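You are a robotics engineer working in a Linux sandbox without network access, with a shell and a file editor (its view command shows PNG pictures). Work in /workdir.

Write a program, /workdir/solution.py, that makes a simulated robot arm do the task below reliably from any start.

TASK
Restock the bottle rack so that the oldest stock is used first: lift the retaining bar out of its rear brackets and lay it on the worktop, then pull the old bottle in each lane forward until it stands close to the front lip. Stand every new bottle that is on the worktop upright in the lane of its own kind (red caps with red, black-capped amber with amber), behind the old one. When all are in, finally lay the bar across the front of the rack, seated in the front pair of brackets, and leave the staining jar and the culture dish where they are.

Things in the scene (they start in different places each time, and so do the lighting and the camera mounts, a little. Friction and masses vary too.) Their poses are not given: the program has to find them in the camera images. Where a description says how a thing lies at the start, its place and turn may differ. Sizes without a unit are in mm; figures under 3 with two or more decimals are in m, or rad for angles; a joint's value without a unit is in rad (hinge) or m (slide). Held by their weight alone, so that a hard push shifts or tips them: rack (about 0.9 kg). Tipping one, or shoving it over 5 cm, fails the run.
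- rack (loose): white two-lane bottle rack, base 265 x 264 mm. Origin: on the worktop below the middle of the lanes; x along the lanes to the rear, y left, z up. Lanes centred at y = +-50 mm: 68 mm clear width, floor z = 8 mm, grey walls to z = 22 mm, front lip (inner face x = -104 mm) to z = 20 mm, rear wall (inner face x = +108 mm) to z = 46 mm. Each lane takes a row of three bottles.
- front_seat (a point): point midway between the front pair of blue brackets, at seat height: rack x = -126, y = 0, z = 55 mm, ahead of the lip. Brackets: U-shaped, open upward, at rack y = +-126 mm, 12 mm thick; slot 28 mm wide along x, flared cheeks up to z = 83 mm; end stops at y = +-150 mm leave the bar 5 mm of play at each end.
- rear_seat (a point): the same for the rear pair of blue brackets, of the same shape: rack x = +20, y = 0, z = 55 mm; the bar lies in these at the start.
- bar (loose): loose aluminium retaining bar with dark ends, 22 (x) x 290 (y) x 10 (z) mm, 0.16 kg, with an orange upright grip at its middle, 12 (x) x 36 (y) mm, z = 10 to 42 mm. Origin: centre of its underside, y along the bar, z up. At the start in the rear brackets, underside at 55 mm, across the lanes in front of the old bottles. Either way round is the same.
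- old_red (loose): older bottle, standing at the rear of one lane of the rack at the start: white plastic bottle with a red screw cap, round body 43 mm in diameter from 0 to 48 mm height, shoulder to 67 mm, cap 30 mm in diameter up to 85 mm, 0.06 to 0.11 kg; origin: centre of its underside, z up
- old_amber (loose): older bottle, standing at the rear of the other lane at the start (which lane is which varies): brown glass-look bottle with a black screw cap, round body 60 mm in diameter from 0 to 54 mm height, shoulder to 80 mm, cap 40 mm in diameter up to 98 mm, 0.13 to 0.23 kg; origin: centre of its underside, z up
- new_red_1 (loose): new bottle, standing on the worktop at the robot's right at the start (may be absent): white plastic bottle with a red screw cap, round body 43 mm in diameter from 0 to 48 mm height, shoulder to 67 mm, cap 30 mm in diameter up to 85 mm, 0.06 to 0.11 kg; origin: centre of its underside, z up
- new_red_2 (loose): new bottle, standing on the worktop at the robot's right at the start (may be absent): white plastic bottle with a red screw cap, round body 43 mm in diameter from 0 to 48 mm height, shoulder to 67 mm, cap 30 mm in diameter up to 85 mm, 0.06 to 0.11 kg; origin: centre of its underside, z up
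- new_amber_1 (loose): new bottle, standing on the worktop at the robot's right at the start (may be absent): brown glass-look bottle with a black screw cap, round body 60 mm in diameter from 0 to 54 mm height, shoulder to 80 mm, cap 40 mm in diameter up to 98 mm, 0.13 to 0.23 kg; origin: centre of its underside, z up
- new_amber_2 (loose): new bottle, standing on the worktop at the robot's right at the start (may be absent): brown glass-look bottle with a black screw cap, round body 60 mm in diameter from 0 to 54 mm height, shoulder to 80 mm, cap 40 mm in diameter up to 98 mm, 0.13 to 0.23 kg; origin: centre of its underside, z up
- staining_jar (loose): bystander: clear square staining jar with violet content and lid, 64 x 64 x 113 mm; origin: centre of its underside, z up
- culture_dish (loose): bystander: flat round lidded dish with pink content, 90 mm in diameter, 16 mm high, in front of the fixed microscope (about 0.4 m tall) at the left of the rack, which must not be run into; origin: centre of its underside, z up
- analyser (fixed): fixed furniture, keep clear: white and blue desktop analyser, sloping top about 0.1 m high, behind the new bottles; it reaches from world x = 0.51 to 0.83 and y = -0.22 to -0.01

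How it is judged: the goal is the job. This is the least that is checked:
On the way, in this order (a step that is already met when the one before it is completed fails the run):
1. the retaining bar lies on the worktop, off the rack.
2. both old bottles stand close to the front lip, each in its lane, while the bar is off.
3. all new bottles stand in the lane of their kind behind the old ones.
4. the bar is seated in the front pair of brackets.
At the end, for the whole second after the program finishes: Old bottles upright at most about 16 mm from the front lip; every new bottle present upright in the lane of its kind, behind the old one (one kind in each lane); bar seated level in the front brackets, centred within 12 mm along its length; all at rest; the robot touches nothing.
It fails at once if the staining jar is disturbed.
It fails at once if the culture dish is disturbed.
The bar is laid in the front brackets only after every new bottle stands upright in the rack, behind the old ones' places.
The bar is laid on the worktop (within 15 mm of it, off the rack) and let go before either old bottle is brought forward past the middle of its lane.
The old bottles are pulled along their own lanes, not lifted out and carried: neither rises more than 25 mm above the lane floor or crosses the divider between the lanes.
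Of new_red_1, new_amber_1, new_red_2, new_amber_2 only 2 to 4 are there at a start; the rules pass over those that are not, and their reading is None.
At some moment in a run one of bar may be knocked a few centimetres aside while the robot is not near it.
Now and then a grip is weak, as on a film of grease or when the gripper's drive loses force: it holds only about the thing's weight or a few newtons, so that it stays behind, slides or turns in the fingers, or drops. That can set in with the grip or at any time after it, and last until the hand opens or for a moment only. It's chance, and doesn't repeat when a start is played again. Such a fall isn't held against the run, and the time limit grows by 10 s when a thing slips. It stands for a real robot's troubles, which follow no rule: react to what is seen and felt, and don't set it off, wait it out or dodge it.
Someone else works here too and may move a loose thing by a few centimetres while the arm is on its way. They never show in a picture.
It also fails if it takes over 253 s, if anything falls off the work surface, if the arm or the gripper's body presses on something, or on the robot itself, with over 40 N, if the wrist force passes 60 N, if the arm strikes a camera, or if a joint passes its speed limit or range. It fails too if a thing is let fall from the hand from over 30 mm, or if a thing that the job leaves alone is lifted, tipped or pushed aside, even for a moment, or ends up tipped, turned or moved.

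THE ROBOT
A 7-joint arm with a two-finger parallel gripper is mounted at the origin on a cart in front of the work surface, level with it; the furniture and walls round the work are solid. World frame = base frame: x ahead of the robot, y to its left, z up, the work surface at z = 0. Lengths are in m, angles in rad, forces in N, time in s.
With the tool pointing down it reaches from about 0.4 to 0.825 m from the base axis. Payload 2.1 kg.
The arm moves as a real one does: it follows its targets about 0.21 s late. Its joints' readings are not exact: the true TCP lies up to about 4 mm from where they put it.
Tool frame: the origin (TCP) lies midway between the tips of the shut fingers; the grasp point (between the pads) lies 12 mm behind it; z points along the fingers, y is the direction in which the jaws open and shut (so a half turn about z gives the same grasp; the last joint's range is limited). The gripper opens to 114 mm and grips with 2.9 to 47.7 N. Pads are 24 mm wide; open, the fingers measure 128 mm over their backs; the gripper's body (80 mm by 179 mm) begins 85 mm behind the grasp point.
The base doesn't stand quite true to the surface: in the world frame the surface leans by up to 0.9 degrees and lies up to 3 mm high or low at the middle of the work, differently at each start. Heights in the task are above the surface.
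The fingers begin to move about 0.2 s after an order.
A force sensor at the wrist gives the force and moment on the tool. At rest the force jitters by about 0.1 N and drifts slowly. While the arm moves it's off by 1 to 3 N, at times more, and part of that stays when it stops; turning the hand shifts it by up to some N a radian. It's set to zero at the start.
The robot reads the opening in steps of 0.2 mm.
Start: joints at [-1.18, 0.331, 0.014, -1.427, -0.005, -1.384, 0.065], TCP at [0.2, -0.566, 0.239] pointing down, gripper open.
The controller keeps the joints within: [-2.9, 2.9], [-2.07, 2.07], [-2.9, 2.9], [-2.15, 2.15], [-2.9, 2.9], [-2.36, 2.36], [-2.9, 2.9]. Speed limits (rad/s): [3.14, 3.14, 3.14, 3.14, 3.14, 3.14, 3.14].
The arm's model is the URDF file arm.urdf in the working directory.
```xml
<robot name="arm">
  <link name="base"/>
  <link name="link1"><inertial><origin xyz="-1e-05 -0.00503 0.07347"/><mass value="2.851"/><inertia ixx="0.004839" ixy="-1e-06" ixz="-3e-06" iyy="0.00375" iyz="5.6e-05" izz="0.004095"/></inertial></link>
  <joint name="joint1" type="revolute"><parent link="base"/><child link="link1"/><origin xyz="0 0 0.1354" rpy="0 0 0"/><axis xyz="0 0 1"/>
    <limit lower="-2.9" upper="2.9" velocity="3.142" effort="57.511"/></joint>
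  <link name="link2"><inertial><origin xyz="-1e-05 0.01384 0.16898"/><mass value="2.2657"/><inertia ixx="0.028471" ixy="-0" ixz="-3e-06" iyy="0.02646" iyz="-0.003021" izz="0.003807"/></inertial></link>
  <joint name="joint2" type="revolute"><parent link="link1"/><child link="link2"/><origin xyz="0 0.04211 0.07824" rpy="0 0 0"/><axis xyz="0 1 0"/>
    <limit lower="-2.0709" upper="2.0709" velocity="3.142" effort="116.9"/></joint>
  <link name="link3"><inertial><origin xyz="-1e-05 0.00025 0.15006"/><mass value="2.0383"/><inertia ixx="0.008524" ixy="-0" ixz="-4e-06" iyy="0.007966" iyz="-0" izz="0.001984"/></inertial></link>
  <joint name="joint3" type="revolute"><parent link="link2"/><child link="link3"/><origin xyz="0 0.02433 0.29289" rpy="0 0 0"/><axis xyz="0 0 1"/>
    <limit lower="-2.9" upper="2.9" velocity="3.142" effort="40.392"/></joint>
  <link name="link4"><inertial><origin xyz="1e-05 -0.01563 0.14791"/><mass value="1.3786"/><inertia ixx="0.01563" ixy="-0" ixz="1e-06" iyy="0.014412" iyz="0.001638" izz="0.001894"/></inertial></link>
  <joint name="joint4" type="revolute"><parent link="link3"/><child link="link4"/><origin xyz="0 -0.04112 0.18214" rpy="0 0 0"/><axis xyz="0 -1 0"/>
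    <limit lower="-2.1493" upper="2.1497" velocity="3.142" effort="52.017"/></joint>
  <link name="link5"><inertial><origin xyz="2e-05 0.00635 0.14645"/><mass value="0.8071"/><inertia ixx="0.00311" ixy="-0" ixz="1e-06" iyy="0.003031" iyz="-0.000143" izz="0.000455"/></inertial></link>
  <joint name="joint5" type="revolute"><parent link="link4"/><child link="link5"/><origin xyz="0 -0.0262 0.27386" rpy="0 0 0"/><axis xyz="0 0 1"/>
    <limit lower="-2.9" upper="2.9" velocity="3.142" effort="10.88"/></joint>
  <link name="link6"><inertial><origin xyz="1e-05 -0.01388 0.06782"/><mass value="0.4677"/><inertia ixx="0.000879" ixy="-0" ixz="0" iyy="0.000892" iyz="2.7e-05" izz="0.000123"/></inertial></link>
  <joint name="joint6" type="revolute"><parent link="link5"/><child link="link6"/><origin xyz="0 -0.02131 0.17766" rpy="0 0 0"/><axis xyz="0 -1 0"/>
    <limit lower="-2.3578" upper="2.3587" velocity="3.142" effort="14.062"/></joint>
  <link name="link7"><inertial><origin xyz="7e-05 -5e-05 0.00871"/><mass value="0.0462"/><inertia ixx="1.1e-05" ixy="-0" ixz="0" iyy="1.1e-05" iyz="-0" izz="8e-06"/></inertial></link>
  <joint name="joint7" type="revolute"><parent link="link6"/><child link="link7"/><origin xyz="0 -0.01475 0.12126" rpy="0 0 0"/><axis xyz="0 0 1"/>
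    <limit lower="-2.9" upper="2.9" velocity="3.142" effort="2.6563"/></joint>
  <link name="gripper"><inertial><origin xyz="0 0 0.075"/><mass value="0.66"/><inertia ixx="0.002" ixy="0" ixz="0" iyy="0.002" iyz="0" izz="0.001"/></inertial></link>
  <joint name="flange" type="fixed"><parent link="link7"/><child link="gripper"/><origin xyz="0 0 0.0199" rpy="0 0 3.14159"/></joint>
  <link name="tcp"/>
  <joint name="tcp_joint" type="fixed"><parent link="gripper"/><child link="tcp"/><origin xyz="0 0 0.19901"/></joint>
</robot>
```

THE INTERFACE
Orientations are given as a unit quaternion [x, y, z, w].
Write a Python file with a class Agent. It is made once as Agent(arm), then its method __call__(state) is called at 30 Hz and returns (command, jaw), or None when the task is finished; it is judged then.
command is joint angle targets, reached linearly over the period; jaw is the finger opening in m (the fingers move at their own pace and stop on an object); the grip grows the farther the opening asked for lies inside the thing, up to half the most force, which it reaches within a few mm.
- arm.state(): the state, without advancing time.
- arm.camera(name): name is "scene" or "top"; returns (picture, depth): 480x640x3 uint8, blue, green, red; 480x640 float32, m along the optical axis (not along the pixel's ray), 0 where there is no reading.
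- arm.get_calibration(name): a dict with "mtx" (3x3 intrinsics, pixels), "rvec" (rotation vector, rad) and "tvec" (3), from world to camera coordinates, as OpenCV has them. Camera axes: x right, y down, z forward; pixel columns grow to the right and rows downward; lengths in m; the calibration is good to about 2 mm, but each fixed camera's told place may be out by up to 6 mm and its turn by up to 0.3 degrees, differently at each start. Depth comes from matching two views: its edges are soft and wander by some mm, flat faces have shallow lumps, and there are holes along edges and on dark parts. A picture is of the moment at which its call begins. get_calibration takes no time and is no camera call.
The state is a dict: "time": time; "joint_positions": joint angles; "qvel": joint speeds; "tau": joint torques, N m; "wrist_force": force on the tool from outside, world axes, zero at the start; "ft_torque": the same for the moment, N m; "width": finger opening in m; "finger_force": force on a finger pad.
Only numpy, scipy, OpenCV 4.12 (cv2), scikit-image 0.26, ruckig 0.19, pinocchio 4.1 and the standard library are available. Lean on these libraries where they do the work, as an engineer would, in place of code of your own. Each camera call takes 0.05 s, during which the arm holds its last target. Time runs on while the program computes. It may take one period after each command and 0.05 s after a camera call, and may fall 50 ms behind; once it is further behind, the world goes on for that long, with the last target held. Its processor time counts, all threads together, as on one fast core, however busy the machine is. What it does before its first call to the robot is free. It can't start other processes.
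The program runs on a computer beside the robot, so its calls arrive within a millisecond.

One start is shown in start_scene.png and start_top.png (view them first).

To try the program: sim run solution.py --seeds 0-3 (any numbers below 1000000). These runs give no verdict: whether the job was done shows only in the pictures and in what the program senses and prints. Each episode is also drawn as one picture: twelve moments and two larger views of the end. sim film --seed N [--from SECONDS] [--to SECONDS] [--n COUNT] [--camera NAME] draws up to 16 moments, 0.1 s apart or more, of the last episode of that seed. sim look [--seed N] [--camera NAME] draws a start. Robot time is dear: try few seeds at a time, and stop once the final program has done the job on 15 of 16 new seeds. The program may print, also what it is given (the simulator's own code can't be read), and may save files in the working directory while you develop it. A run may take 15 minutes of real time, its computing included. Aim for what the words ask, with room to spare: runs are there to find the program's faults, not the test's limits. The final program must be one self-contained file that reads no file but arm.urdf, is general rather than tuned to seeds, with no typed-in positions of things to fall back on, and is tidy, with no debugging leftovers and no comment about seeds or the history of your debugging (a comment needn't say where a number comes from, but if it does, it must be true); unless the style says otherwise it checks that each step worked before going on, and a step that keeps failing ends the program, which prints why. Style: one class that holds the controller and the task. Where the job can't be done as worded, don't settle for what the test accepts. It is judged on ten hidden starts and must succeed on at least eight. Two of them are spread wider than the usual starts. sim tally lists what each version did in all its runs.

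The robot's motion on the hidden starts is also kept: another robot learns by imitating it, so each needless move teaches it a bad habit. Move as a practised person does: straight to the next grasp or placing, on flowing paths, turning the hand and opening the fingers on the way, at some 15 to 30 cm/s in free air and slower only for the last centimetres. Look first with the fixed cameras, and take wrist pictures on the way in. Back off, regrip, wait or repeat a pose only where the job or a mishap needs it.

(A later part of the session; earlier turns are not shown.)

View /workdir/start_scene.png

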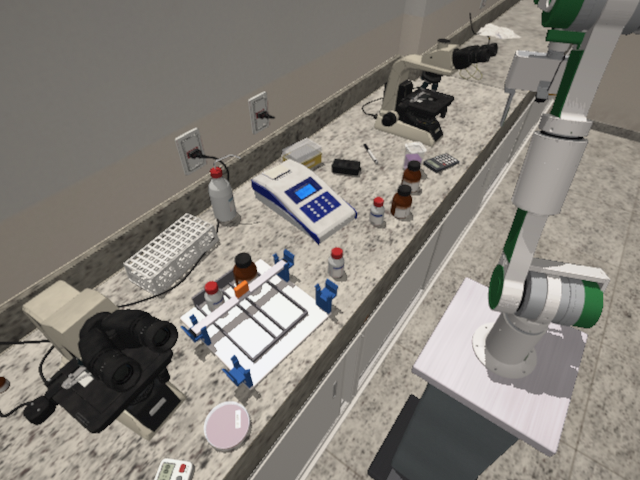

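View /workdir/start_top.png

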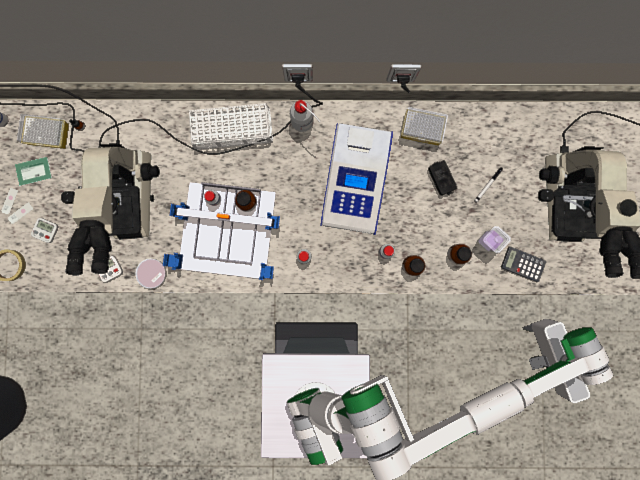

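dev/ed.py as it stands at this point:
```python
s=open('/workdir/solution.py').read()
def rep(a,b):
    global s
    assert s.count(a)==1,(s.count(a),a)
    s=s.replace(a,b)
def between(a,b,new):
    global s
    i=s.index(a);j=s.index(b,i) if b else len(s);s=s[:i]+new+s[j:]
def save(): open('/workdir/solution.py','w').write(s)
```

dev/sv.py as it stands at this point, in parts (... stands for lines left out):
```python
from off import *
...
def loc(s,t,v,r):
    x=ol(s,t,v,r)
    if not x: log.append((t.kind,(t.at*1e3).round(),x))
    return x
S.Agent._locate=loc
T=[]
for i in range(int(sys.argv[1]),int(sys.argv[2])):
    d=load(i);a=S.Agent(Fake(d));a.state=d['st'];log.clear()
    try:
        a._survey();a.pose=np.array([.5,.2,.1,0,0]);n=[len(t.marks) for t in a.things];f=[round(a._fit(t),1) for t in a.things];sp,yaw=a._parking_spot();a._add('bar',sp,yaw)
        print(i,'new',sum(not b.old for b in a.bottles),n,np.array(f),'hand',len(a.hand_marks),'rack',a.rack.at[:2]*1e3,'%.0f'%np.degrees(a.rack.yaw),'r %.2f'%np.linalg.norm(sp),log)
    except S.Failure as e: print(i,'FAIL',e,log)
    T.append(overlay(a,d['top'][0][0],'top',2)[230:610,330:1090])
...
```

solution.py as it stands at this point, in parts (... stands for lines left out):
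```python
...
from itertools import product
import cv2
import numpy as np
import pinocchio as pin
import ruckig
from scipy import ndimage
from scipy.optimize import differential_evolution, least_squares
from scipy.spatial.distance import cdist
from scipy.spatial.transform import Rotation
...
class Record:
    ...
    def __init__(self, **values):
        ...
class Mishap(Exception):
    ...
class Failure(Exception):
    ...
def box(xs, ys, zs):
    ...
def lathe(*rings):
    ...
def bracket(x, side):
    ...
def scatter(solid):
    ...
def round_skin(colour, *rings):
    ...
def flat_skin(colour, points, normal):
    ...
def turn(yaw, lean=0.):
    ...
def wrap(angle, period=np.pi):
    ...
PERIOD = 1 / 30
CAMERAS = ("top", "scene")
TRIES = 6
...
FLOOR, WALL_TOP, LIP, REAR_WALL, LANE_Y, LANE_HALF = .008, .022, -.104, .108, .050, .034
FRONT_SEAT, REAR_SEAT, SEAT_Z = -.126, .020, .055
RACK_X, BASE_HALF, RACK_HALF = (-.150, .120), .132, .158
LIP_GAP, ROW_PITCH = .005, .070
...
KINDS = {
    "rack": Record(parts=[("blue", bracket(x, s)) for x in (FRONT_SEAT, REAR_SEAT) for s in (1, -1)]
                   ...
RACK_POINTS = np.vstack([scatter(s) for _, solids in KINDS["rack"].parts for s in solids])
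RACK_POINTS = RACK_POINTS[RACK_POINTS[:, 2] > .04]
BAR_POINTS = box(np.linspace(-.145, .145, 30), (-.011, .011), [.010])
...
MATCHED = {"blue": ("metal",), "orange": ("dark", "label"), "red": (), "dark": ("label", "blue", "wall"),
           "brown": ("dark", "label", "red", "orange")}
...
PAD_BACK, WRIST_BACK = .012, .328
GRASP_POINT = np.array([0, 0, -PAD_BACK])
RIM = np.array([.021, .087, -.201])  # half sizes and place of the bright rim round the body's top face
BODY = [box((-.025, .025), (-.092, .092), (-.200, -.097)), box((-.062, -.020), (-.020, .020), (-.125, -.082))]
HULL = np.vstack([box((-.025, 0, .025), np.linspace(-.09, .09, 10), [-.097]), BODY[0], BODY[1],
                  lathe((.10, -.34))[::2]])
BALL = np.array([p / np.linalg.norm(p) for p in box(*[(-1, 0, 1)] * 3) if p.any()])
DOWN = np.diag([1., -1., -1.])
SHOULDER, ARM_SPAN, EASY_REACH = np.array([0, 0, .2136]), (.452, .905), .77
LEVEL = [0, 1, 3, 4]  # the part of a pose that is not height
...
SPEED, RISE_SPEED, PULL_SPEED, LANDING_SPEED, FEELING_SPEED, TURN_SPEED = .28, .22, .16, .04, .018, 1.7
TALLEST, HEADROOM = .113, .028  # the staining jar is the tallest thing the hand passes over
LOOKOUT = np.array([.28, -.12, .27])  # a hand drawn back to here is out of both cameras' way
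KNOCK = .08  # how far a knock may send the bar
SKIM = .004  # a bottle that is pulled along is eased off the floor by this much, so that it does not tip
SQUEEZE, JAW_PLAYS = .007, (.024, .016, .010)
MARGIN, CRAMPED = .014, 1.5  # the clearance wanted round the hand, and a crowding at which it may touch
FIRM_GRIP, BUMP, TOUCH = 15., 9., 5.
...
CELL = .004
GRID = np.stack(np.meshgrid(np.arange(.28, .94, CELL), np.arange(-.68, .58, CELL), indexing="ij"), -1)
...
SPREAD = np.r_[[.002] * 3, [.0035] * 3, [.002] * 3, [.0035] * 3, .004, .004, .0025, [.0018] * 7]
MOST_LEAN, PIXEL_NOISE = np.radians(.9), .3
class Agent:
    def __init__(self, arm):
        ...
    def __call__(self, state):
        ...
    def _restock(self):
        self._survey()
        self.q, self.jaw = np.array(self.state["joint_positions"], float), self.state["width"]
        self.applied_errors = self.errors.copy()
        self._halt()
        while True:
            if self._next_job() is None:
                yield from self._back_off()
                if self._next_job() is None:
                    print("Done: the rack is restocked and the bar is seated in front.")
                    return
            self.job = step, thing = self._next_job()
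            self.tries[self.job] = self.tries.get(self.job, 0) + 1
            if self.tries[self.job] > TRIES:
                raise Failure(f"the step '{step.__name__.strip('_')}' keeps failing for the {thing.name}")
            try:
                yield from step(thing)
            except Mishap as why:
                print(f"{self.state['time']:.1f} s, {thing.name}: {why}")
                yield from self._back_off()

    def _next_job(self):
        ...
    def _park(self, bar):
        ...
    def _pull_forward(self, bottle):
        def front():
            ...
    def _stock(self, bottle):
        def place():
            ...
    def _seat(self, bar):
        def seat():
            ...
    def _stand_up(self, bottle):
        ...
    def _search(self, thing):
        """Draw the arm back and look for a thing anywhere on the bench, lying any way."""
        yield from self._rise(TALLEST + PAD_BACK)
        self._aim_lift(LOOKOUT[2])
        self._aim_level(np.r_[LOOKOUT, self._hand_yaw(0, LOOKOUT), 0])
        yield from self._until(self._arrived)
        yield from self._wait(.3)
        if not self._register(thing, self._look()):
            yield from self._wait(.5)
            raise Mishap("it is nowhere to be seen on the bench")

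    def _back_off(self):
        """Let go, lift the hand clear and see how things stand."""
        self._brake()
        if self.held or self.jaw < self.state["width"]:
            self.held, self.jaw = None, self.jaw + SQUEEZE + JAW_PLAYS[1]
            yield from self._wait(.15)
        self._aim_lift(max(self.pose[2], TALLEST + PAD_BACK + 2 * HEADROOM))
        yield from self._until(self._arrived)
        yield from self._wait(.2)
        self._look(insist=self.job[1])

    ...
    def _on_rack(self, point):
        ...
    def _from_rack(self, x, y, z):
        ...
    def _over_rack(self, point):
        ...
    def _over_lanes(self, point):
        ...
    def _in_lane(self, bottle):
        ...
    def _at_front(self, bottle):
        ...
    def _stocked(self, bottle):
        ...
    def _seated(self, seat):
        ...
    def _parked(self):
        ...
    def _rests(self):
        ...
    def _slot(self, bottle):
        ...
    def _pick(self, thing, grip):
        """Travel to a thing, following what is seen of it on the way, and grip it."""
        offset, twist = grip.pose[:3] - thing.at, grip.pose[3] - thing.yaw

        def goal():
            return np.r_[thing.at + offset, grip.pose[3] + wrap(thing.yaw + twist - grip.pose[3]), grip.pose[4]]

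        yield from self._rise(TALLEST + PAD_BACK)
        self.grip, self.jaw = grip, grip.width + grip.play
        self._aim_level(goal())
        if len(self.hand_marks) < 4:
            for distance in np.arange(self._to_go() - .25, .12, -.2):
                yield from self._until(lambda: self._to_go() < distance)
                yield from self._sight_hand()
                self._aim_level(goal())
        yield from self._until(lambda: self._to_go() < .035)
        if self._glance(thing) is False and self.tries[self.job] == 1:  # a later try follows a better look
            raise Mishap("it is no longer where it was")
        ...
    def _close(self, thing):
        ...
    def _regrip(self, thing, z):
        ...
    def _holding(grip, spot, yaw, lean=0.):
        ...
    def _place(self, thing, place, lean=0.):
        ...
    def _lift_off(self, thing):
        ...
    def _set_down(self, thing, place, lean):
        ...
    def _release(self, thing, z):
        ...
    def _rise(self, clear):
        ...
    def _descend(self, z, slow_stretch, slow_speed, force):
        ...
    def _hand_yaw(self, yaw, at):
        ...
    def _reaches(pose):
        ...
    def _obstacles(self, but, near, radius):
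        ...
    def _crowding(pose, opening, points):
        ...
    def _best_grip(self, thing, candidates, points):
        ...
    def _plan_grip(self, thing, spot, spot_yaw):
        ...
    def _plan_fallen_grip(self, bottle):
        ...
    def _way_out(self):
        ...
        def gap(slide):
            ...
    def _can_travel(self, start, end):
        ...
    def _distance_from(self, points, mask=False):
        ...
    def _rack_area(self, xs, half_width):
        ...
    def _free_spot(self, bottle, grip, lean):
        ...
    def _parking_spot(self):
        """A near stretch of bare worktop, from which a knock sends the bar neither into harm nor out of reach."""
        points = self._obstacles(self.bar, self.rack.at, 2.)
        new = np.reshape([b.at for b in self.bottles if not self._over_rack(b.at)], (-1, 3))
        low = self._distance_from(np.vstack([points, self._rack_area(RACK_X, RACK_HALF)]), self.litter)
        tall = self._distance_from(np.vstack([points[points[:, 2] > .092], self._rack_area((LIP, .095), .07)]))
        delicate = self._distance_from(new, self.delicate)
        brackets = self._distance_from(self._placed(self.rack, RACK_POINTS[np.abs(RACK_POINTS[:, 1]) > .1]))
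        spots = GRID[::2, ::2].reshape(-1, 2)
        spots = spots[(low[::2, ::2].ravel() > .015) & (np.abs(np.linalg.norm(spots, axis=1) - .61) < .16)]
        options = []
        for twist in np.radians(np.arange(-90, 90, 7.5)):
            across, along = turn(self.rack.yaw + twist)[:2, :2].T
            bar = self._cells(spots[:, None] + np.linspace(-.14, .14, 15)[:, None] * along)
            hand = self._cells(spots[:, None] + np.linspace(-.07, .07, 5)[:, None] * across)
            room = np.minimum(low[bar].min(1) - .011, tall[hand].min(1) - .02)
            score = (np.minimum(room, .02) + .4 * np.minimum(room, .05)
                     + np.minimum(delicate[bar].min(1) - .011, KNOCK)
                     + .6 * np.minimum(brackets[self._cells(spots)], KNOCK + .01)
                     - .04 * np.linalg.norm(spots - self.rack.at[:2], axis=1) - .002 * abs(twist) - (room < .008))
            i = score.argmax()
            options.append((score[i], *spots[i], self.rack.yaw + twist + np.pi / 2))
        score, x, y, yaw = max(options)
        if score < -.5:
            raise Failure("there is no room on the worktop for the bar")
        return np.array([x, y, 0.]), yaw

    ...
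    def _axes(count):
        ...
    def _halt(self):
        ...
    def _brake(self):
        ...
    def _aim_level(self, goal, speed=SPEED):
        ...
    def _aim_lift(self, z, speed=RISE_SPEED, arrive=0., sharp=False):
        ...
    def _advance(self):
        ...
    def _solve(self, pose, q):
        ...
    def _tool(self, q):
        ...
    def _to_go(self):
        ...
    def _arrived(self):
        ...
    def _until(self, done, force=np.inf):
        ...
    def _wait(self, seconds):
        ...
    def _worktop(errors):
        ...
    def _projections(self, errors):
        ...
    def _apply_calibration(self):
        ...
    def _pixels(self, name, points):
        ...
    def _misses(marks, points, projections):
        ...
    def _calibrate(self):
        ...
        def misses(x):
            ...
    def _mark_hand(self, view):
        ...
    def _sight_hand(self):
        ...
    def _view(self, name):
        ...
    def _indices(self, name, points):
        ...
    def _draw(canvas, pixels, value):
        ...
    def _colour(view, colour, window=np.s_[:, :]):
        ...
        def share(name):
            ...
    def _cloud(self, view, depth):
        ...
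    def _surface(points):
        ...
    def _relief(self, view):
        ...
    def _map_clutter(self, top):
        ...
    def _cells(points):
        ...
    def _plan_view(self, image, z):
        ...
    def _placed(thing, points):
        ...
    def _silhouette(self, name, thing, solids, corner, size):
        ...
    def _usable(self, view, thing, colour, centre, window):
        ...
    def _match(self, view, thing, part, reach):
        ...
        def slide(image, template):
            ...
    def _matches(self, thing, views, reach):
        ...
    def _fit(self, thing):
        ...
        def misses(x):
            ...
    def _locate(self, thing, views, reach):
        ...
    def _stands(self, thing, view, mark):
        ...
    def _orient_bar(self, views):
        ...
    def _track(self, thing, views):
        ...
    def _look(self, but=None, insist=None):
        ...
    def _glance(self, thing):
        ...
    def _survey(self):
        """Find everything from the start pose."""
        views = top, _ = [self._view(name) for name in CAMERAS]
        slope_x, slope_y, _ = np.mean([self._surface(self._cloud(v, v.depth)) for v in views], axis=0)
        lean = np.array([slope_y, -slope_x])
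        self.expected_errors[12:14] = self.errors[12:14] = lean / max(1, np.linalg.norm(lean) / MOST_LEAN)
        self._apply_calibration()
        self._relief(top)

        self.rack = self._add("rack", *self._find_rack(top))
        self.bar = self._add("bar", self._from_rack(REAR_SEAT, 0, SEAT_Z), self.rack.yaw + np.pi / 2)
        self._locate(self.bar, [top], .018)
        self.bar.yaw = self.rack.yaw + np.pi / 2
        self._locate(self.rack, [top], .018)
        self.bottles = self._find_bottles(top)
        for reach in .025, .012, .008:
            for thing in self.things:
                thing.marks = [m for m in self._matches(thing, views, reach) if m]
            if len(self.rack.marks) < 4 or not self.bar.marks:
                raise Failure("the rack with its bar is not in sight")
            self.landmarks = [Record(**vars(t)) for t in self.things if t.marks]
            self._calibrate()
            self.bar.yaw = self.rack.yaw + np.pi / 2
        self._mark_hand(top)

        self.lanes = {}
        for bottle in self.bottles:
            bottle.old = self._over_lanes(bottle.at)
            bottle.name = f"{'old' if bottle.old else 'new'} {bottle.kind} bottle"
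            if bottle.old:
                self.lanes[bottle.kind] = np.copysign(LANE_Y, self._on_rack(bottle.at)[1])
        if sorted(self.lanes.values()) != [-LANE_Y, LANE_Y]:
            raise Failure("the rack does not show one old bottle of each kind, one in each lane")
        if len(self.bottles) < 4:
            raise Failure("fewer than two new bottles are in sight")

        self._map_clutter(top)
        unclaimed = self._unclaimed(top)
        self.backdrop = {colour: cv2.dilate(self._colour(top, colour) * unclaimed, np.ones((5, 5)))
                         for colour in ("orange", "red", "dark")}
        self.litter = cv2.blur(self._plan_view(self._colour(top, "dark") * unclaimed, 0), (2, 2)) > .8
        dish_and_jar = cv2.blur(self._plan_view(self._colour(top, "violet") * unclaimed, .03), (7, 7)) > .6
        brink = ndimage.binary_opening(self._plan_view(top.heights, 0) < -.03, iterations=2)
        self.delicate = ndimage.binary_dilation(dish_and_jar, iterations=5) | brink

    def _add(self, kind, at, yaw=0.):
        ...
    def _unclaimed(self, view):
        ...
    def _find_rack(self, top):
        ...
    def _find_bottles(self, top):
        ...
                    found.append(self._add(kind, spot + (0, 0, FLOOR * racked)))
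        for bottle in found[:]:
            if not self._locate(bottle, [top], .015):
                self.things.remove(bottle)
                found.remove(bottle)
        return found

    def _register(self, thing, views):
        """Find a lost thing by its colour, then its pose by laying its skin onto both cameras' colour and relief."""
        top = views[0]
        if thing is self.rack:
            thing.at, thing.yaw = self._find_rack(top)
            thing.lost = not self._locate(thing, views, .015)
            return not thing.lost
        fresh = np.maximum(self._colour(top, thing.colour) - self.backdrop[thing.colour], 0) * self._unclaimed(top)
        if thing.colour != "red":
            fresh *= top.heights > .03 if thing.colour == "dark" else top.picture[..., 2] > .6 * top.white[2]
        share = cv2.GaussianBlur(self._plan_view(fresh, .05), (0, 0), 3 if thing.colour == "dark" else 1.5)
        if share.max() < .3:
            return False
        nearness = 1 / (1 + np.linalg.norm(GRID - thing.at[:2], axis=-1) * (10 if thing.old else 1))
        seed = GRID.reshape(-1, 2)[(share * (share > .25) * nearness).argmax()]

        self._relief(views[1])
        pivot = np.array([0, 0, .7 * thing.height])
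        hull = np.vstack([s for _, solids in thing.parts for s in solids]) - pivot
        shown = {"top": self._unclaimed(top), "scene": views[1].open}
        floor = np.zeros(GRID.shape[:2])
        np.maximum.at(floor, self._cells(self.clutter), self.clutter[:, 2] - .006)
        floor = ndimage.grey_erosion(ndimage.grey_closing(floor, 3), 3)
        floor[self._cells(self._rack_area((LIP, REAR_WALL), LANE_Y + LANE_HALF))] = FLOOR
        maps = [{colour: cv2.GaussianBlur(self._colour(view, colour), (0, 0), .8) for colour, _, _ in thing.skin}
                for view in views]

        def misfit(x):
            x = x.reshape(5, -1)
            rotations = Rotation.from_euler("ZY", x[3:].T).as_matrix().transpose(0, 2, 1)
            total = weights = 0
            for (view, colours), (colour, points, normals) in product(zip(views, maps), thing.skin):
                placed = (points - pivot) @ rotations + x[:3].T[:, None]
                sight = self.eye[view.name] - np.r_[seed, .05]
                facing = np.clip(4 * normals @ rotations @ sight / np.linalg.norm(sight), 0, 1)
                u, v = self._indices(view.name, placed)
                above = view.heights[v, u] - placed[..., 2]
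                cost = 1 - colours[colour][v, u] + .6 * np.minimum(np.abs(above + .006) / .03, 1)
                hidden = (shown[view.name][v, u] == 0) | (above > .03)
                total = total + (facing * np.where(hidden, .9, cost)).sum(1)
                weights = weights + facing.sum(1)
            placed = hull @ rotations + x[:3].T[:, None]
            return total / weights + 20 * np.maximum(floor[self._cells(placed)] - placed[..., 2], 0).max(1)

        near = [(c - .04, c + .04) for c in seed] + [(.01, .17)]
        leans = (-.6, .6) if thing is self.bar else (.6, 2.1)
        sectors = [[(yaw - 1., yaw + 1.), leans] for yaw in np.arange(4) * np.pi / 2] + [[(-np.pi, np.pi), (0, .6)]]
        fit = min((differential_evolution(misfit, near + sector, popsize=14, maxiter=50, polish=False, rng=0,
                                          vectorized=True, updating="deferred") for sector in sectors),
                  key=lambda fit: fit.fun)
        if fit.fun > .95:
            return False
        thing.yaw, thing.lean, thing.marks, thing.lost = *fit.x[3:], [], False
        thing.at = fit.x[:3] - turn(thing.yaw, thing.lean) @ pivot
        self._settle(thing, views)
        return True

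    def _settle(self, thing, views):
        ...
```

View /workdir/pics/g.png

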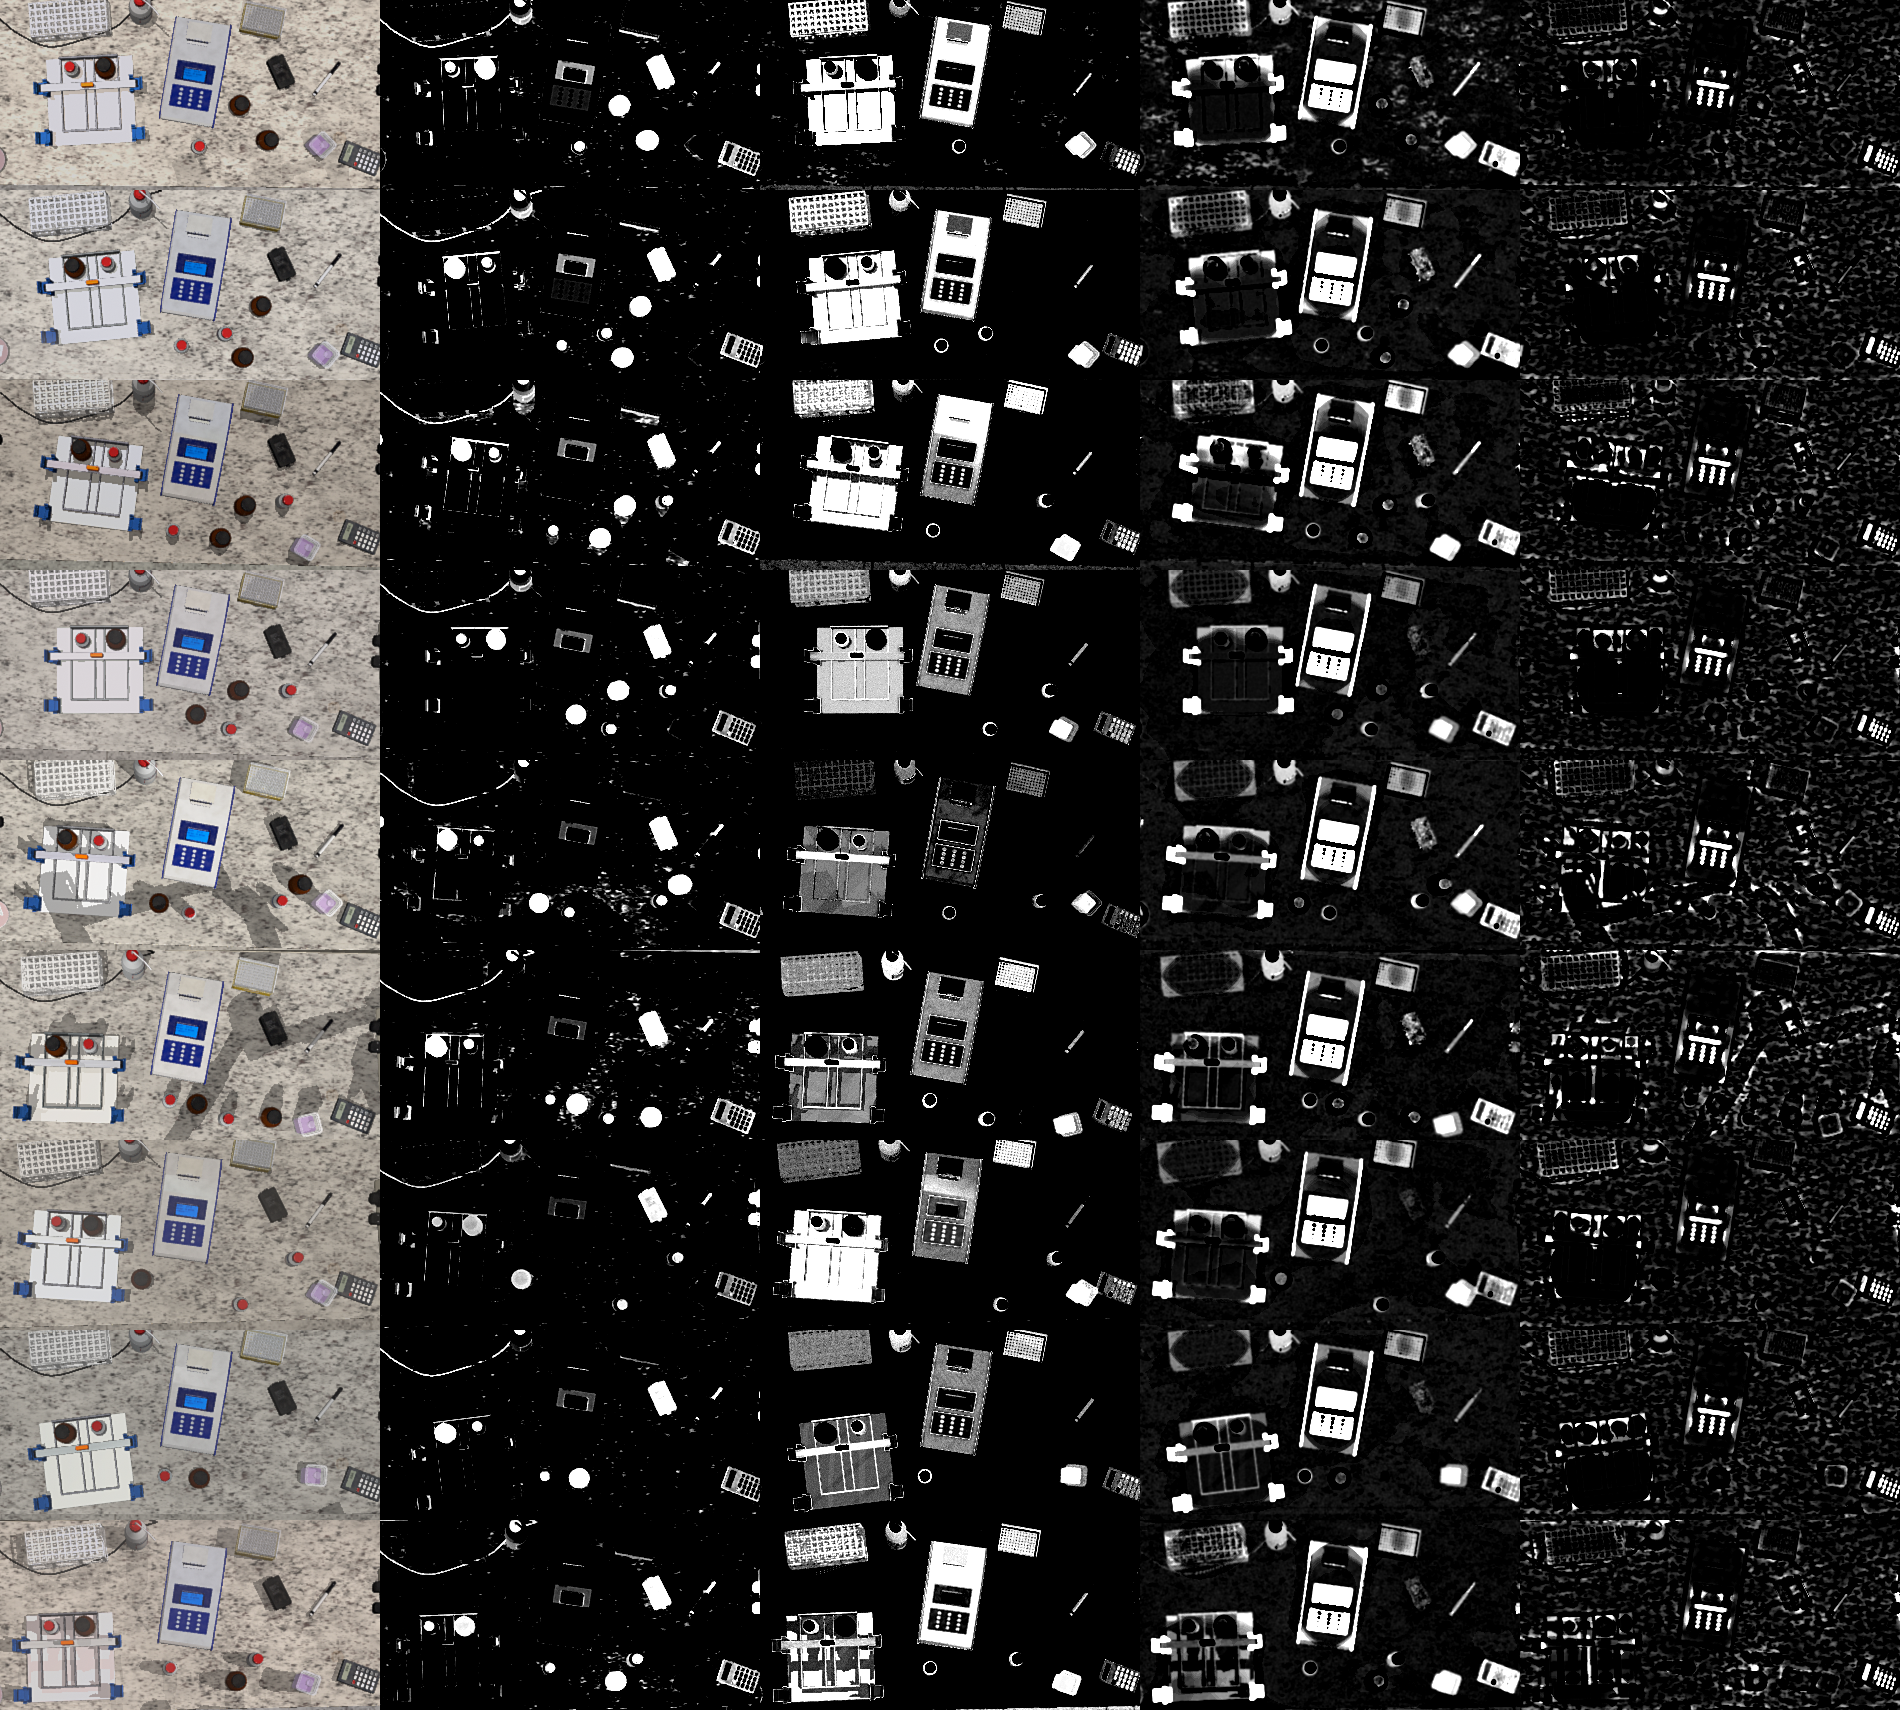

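```bash
cd /workdir/dev; python3 - <<'E'
from ed import *
rep('''        self.litter = cv2.blur(self._plan_view(self._colour(top, "dark") * unclaimed, 0), (2, 2)) > .8
''','''        self.litter = self._find_litter(top, unclaimed)
''')
rep('''    def _register(self, thing, views):
''','''    def _find_litter(self, top, unclaimed):
        """Plan view of flat things such as pens and cables: long patches darker or less beige than the worktop."""
        blue, _, red = cv2.split(cv2.GaussianBlur(top.picture + np.float32(1), (0, 0), .8))
        tint = np.minimum(150 * blue / red, 255)
        odd = (tint > 1.04 * cv2.medianBlur(tint.astype(np.uint8), 41)) | (self._colour(top, "dark") > .6)
        _, labels, boxes, _ = cv2.connectedComponentsWithStats(odd * unclaimed)
        long = np.hypot(boxes[:, cv2.CC_STAT_WIDTH], boxes[:, cv2.CC_STAT_HEIGHT]) > 15
        return self._plan_view(np.float32(long[labels] & (labels > 0)), 0) > .2

    def _register(self, thing, views):
''')
rep('''        spots = GRID[::2, ::2].reshape(-1, 2)
        spots = spots[(low''','''        towers = self._distance_from(points[points[:, 2] > .14])
        spots = GRID[::2, ::2].reshape(-1, 2)
        spots = spots[(low''')
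rep('''                     + .6 * np.minimum(brackets[self._cells(spots)], KNOCK + .01)
''','''                     + .6 * np.minimum(brackets[self._cells(spots)], KNOCK + .01)
                     + .6 * np.minimum(towers[self._cells(spots)], KNOCK + .07)
''')
rep('''                yield from self._back_off()
                if self._next_job() is None:
''','''                distance = np.linalg.norm(self.pose[:2])
                yield from self._withdraw(self.pose[:2] * max(1 - .14 / distance, .31 / distance), self.pose[3])
                self._look(insist=self.bar)
                if self._next_job() is None:
''')
rep('''        yield from self._rise(TALLEST + PAD_BACK)
        self._aim_lift(LOOKOUT[2])
        self._aim_level(np.r_[LOOKOUT, self._hand_yaw(0, LOOKOUT), 0])
        yield from self._until(self._arrived)
        yield from self._wait(.3)
        if not''','''        yield from self._withdraw(LOOKOUT[:2], 0)
        if not''')
rep('''    def _back_off(self):
''','''    def _withdraw(self, to, yaw):
        """Draw the hand up and back, so that the cameras see what it was over."""
        yield from self._rise(TALLEST + PAD_BACK)
        self._aim_lift(LOOKOUT[2])
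        self._aim_level(np.r_[to, LOOKOUT[2], self._hand_yaw(yaw, to), 0])
        yield from self._until(self._arrived)
        yield from self._wait(.25)

    def _back_off(self):
''')
save()
E
cd ..; sed -i "s#    T.append(overlay(a,d\['top'\]\[0\]\[0\],'top',2)\[230:610,330:1090\])#    o=overlay(a,d['top'][0][0],'top',2);u,v=(a._pixels('top',np.insert(S.GRID[a.litter],2,0,1))*2).astype(int).clip(0,[1279,959]).T;o[v,u]=(0,0,255);T.append(o[200:610,290:1090])#" dev/sv.py; python3 dev/sv.py 0 48 | awk '{print $1,$(NF-1)}' | tr '\n' ';'
```

View /workdir/pics/s2.png

View /workdir/pics/s3.png

```text
0 0.74;1 0.74;2 0.76;3 0.72;4 0.64;5 55.]),;6 0.76;7 0.76;8 0.74;9 0.72;10 0.75;11 0.62;12 0.76;13 0.65;14 0.74;15 0.62;16 0.75;17 0.61;18 0.63;19 0.71;20 0.67;21 0.76;22 0.69;23 0.73;24 0.69;25 0.73;26 0.73;27 0.70;28 0.71;29 0.65;30 0.68;31 0.75;32 0.66;33 0.74;34 0.50;35 0.61;36 0.71;37 0.76;38 0.73;39 0.75;40 0.69;41 0.59;42 0.74;43 0.76;44 0.71;45 0.75;46 0.75;47 0.73;
```

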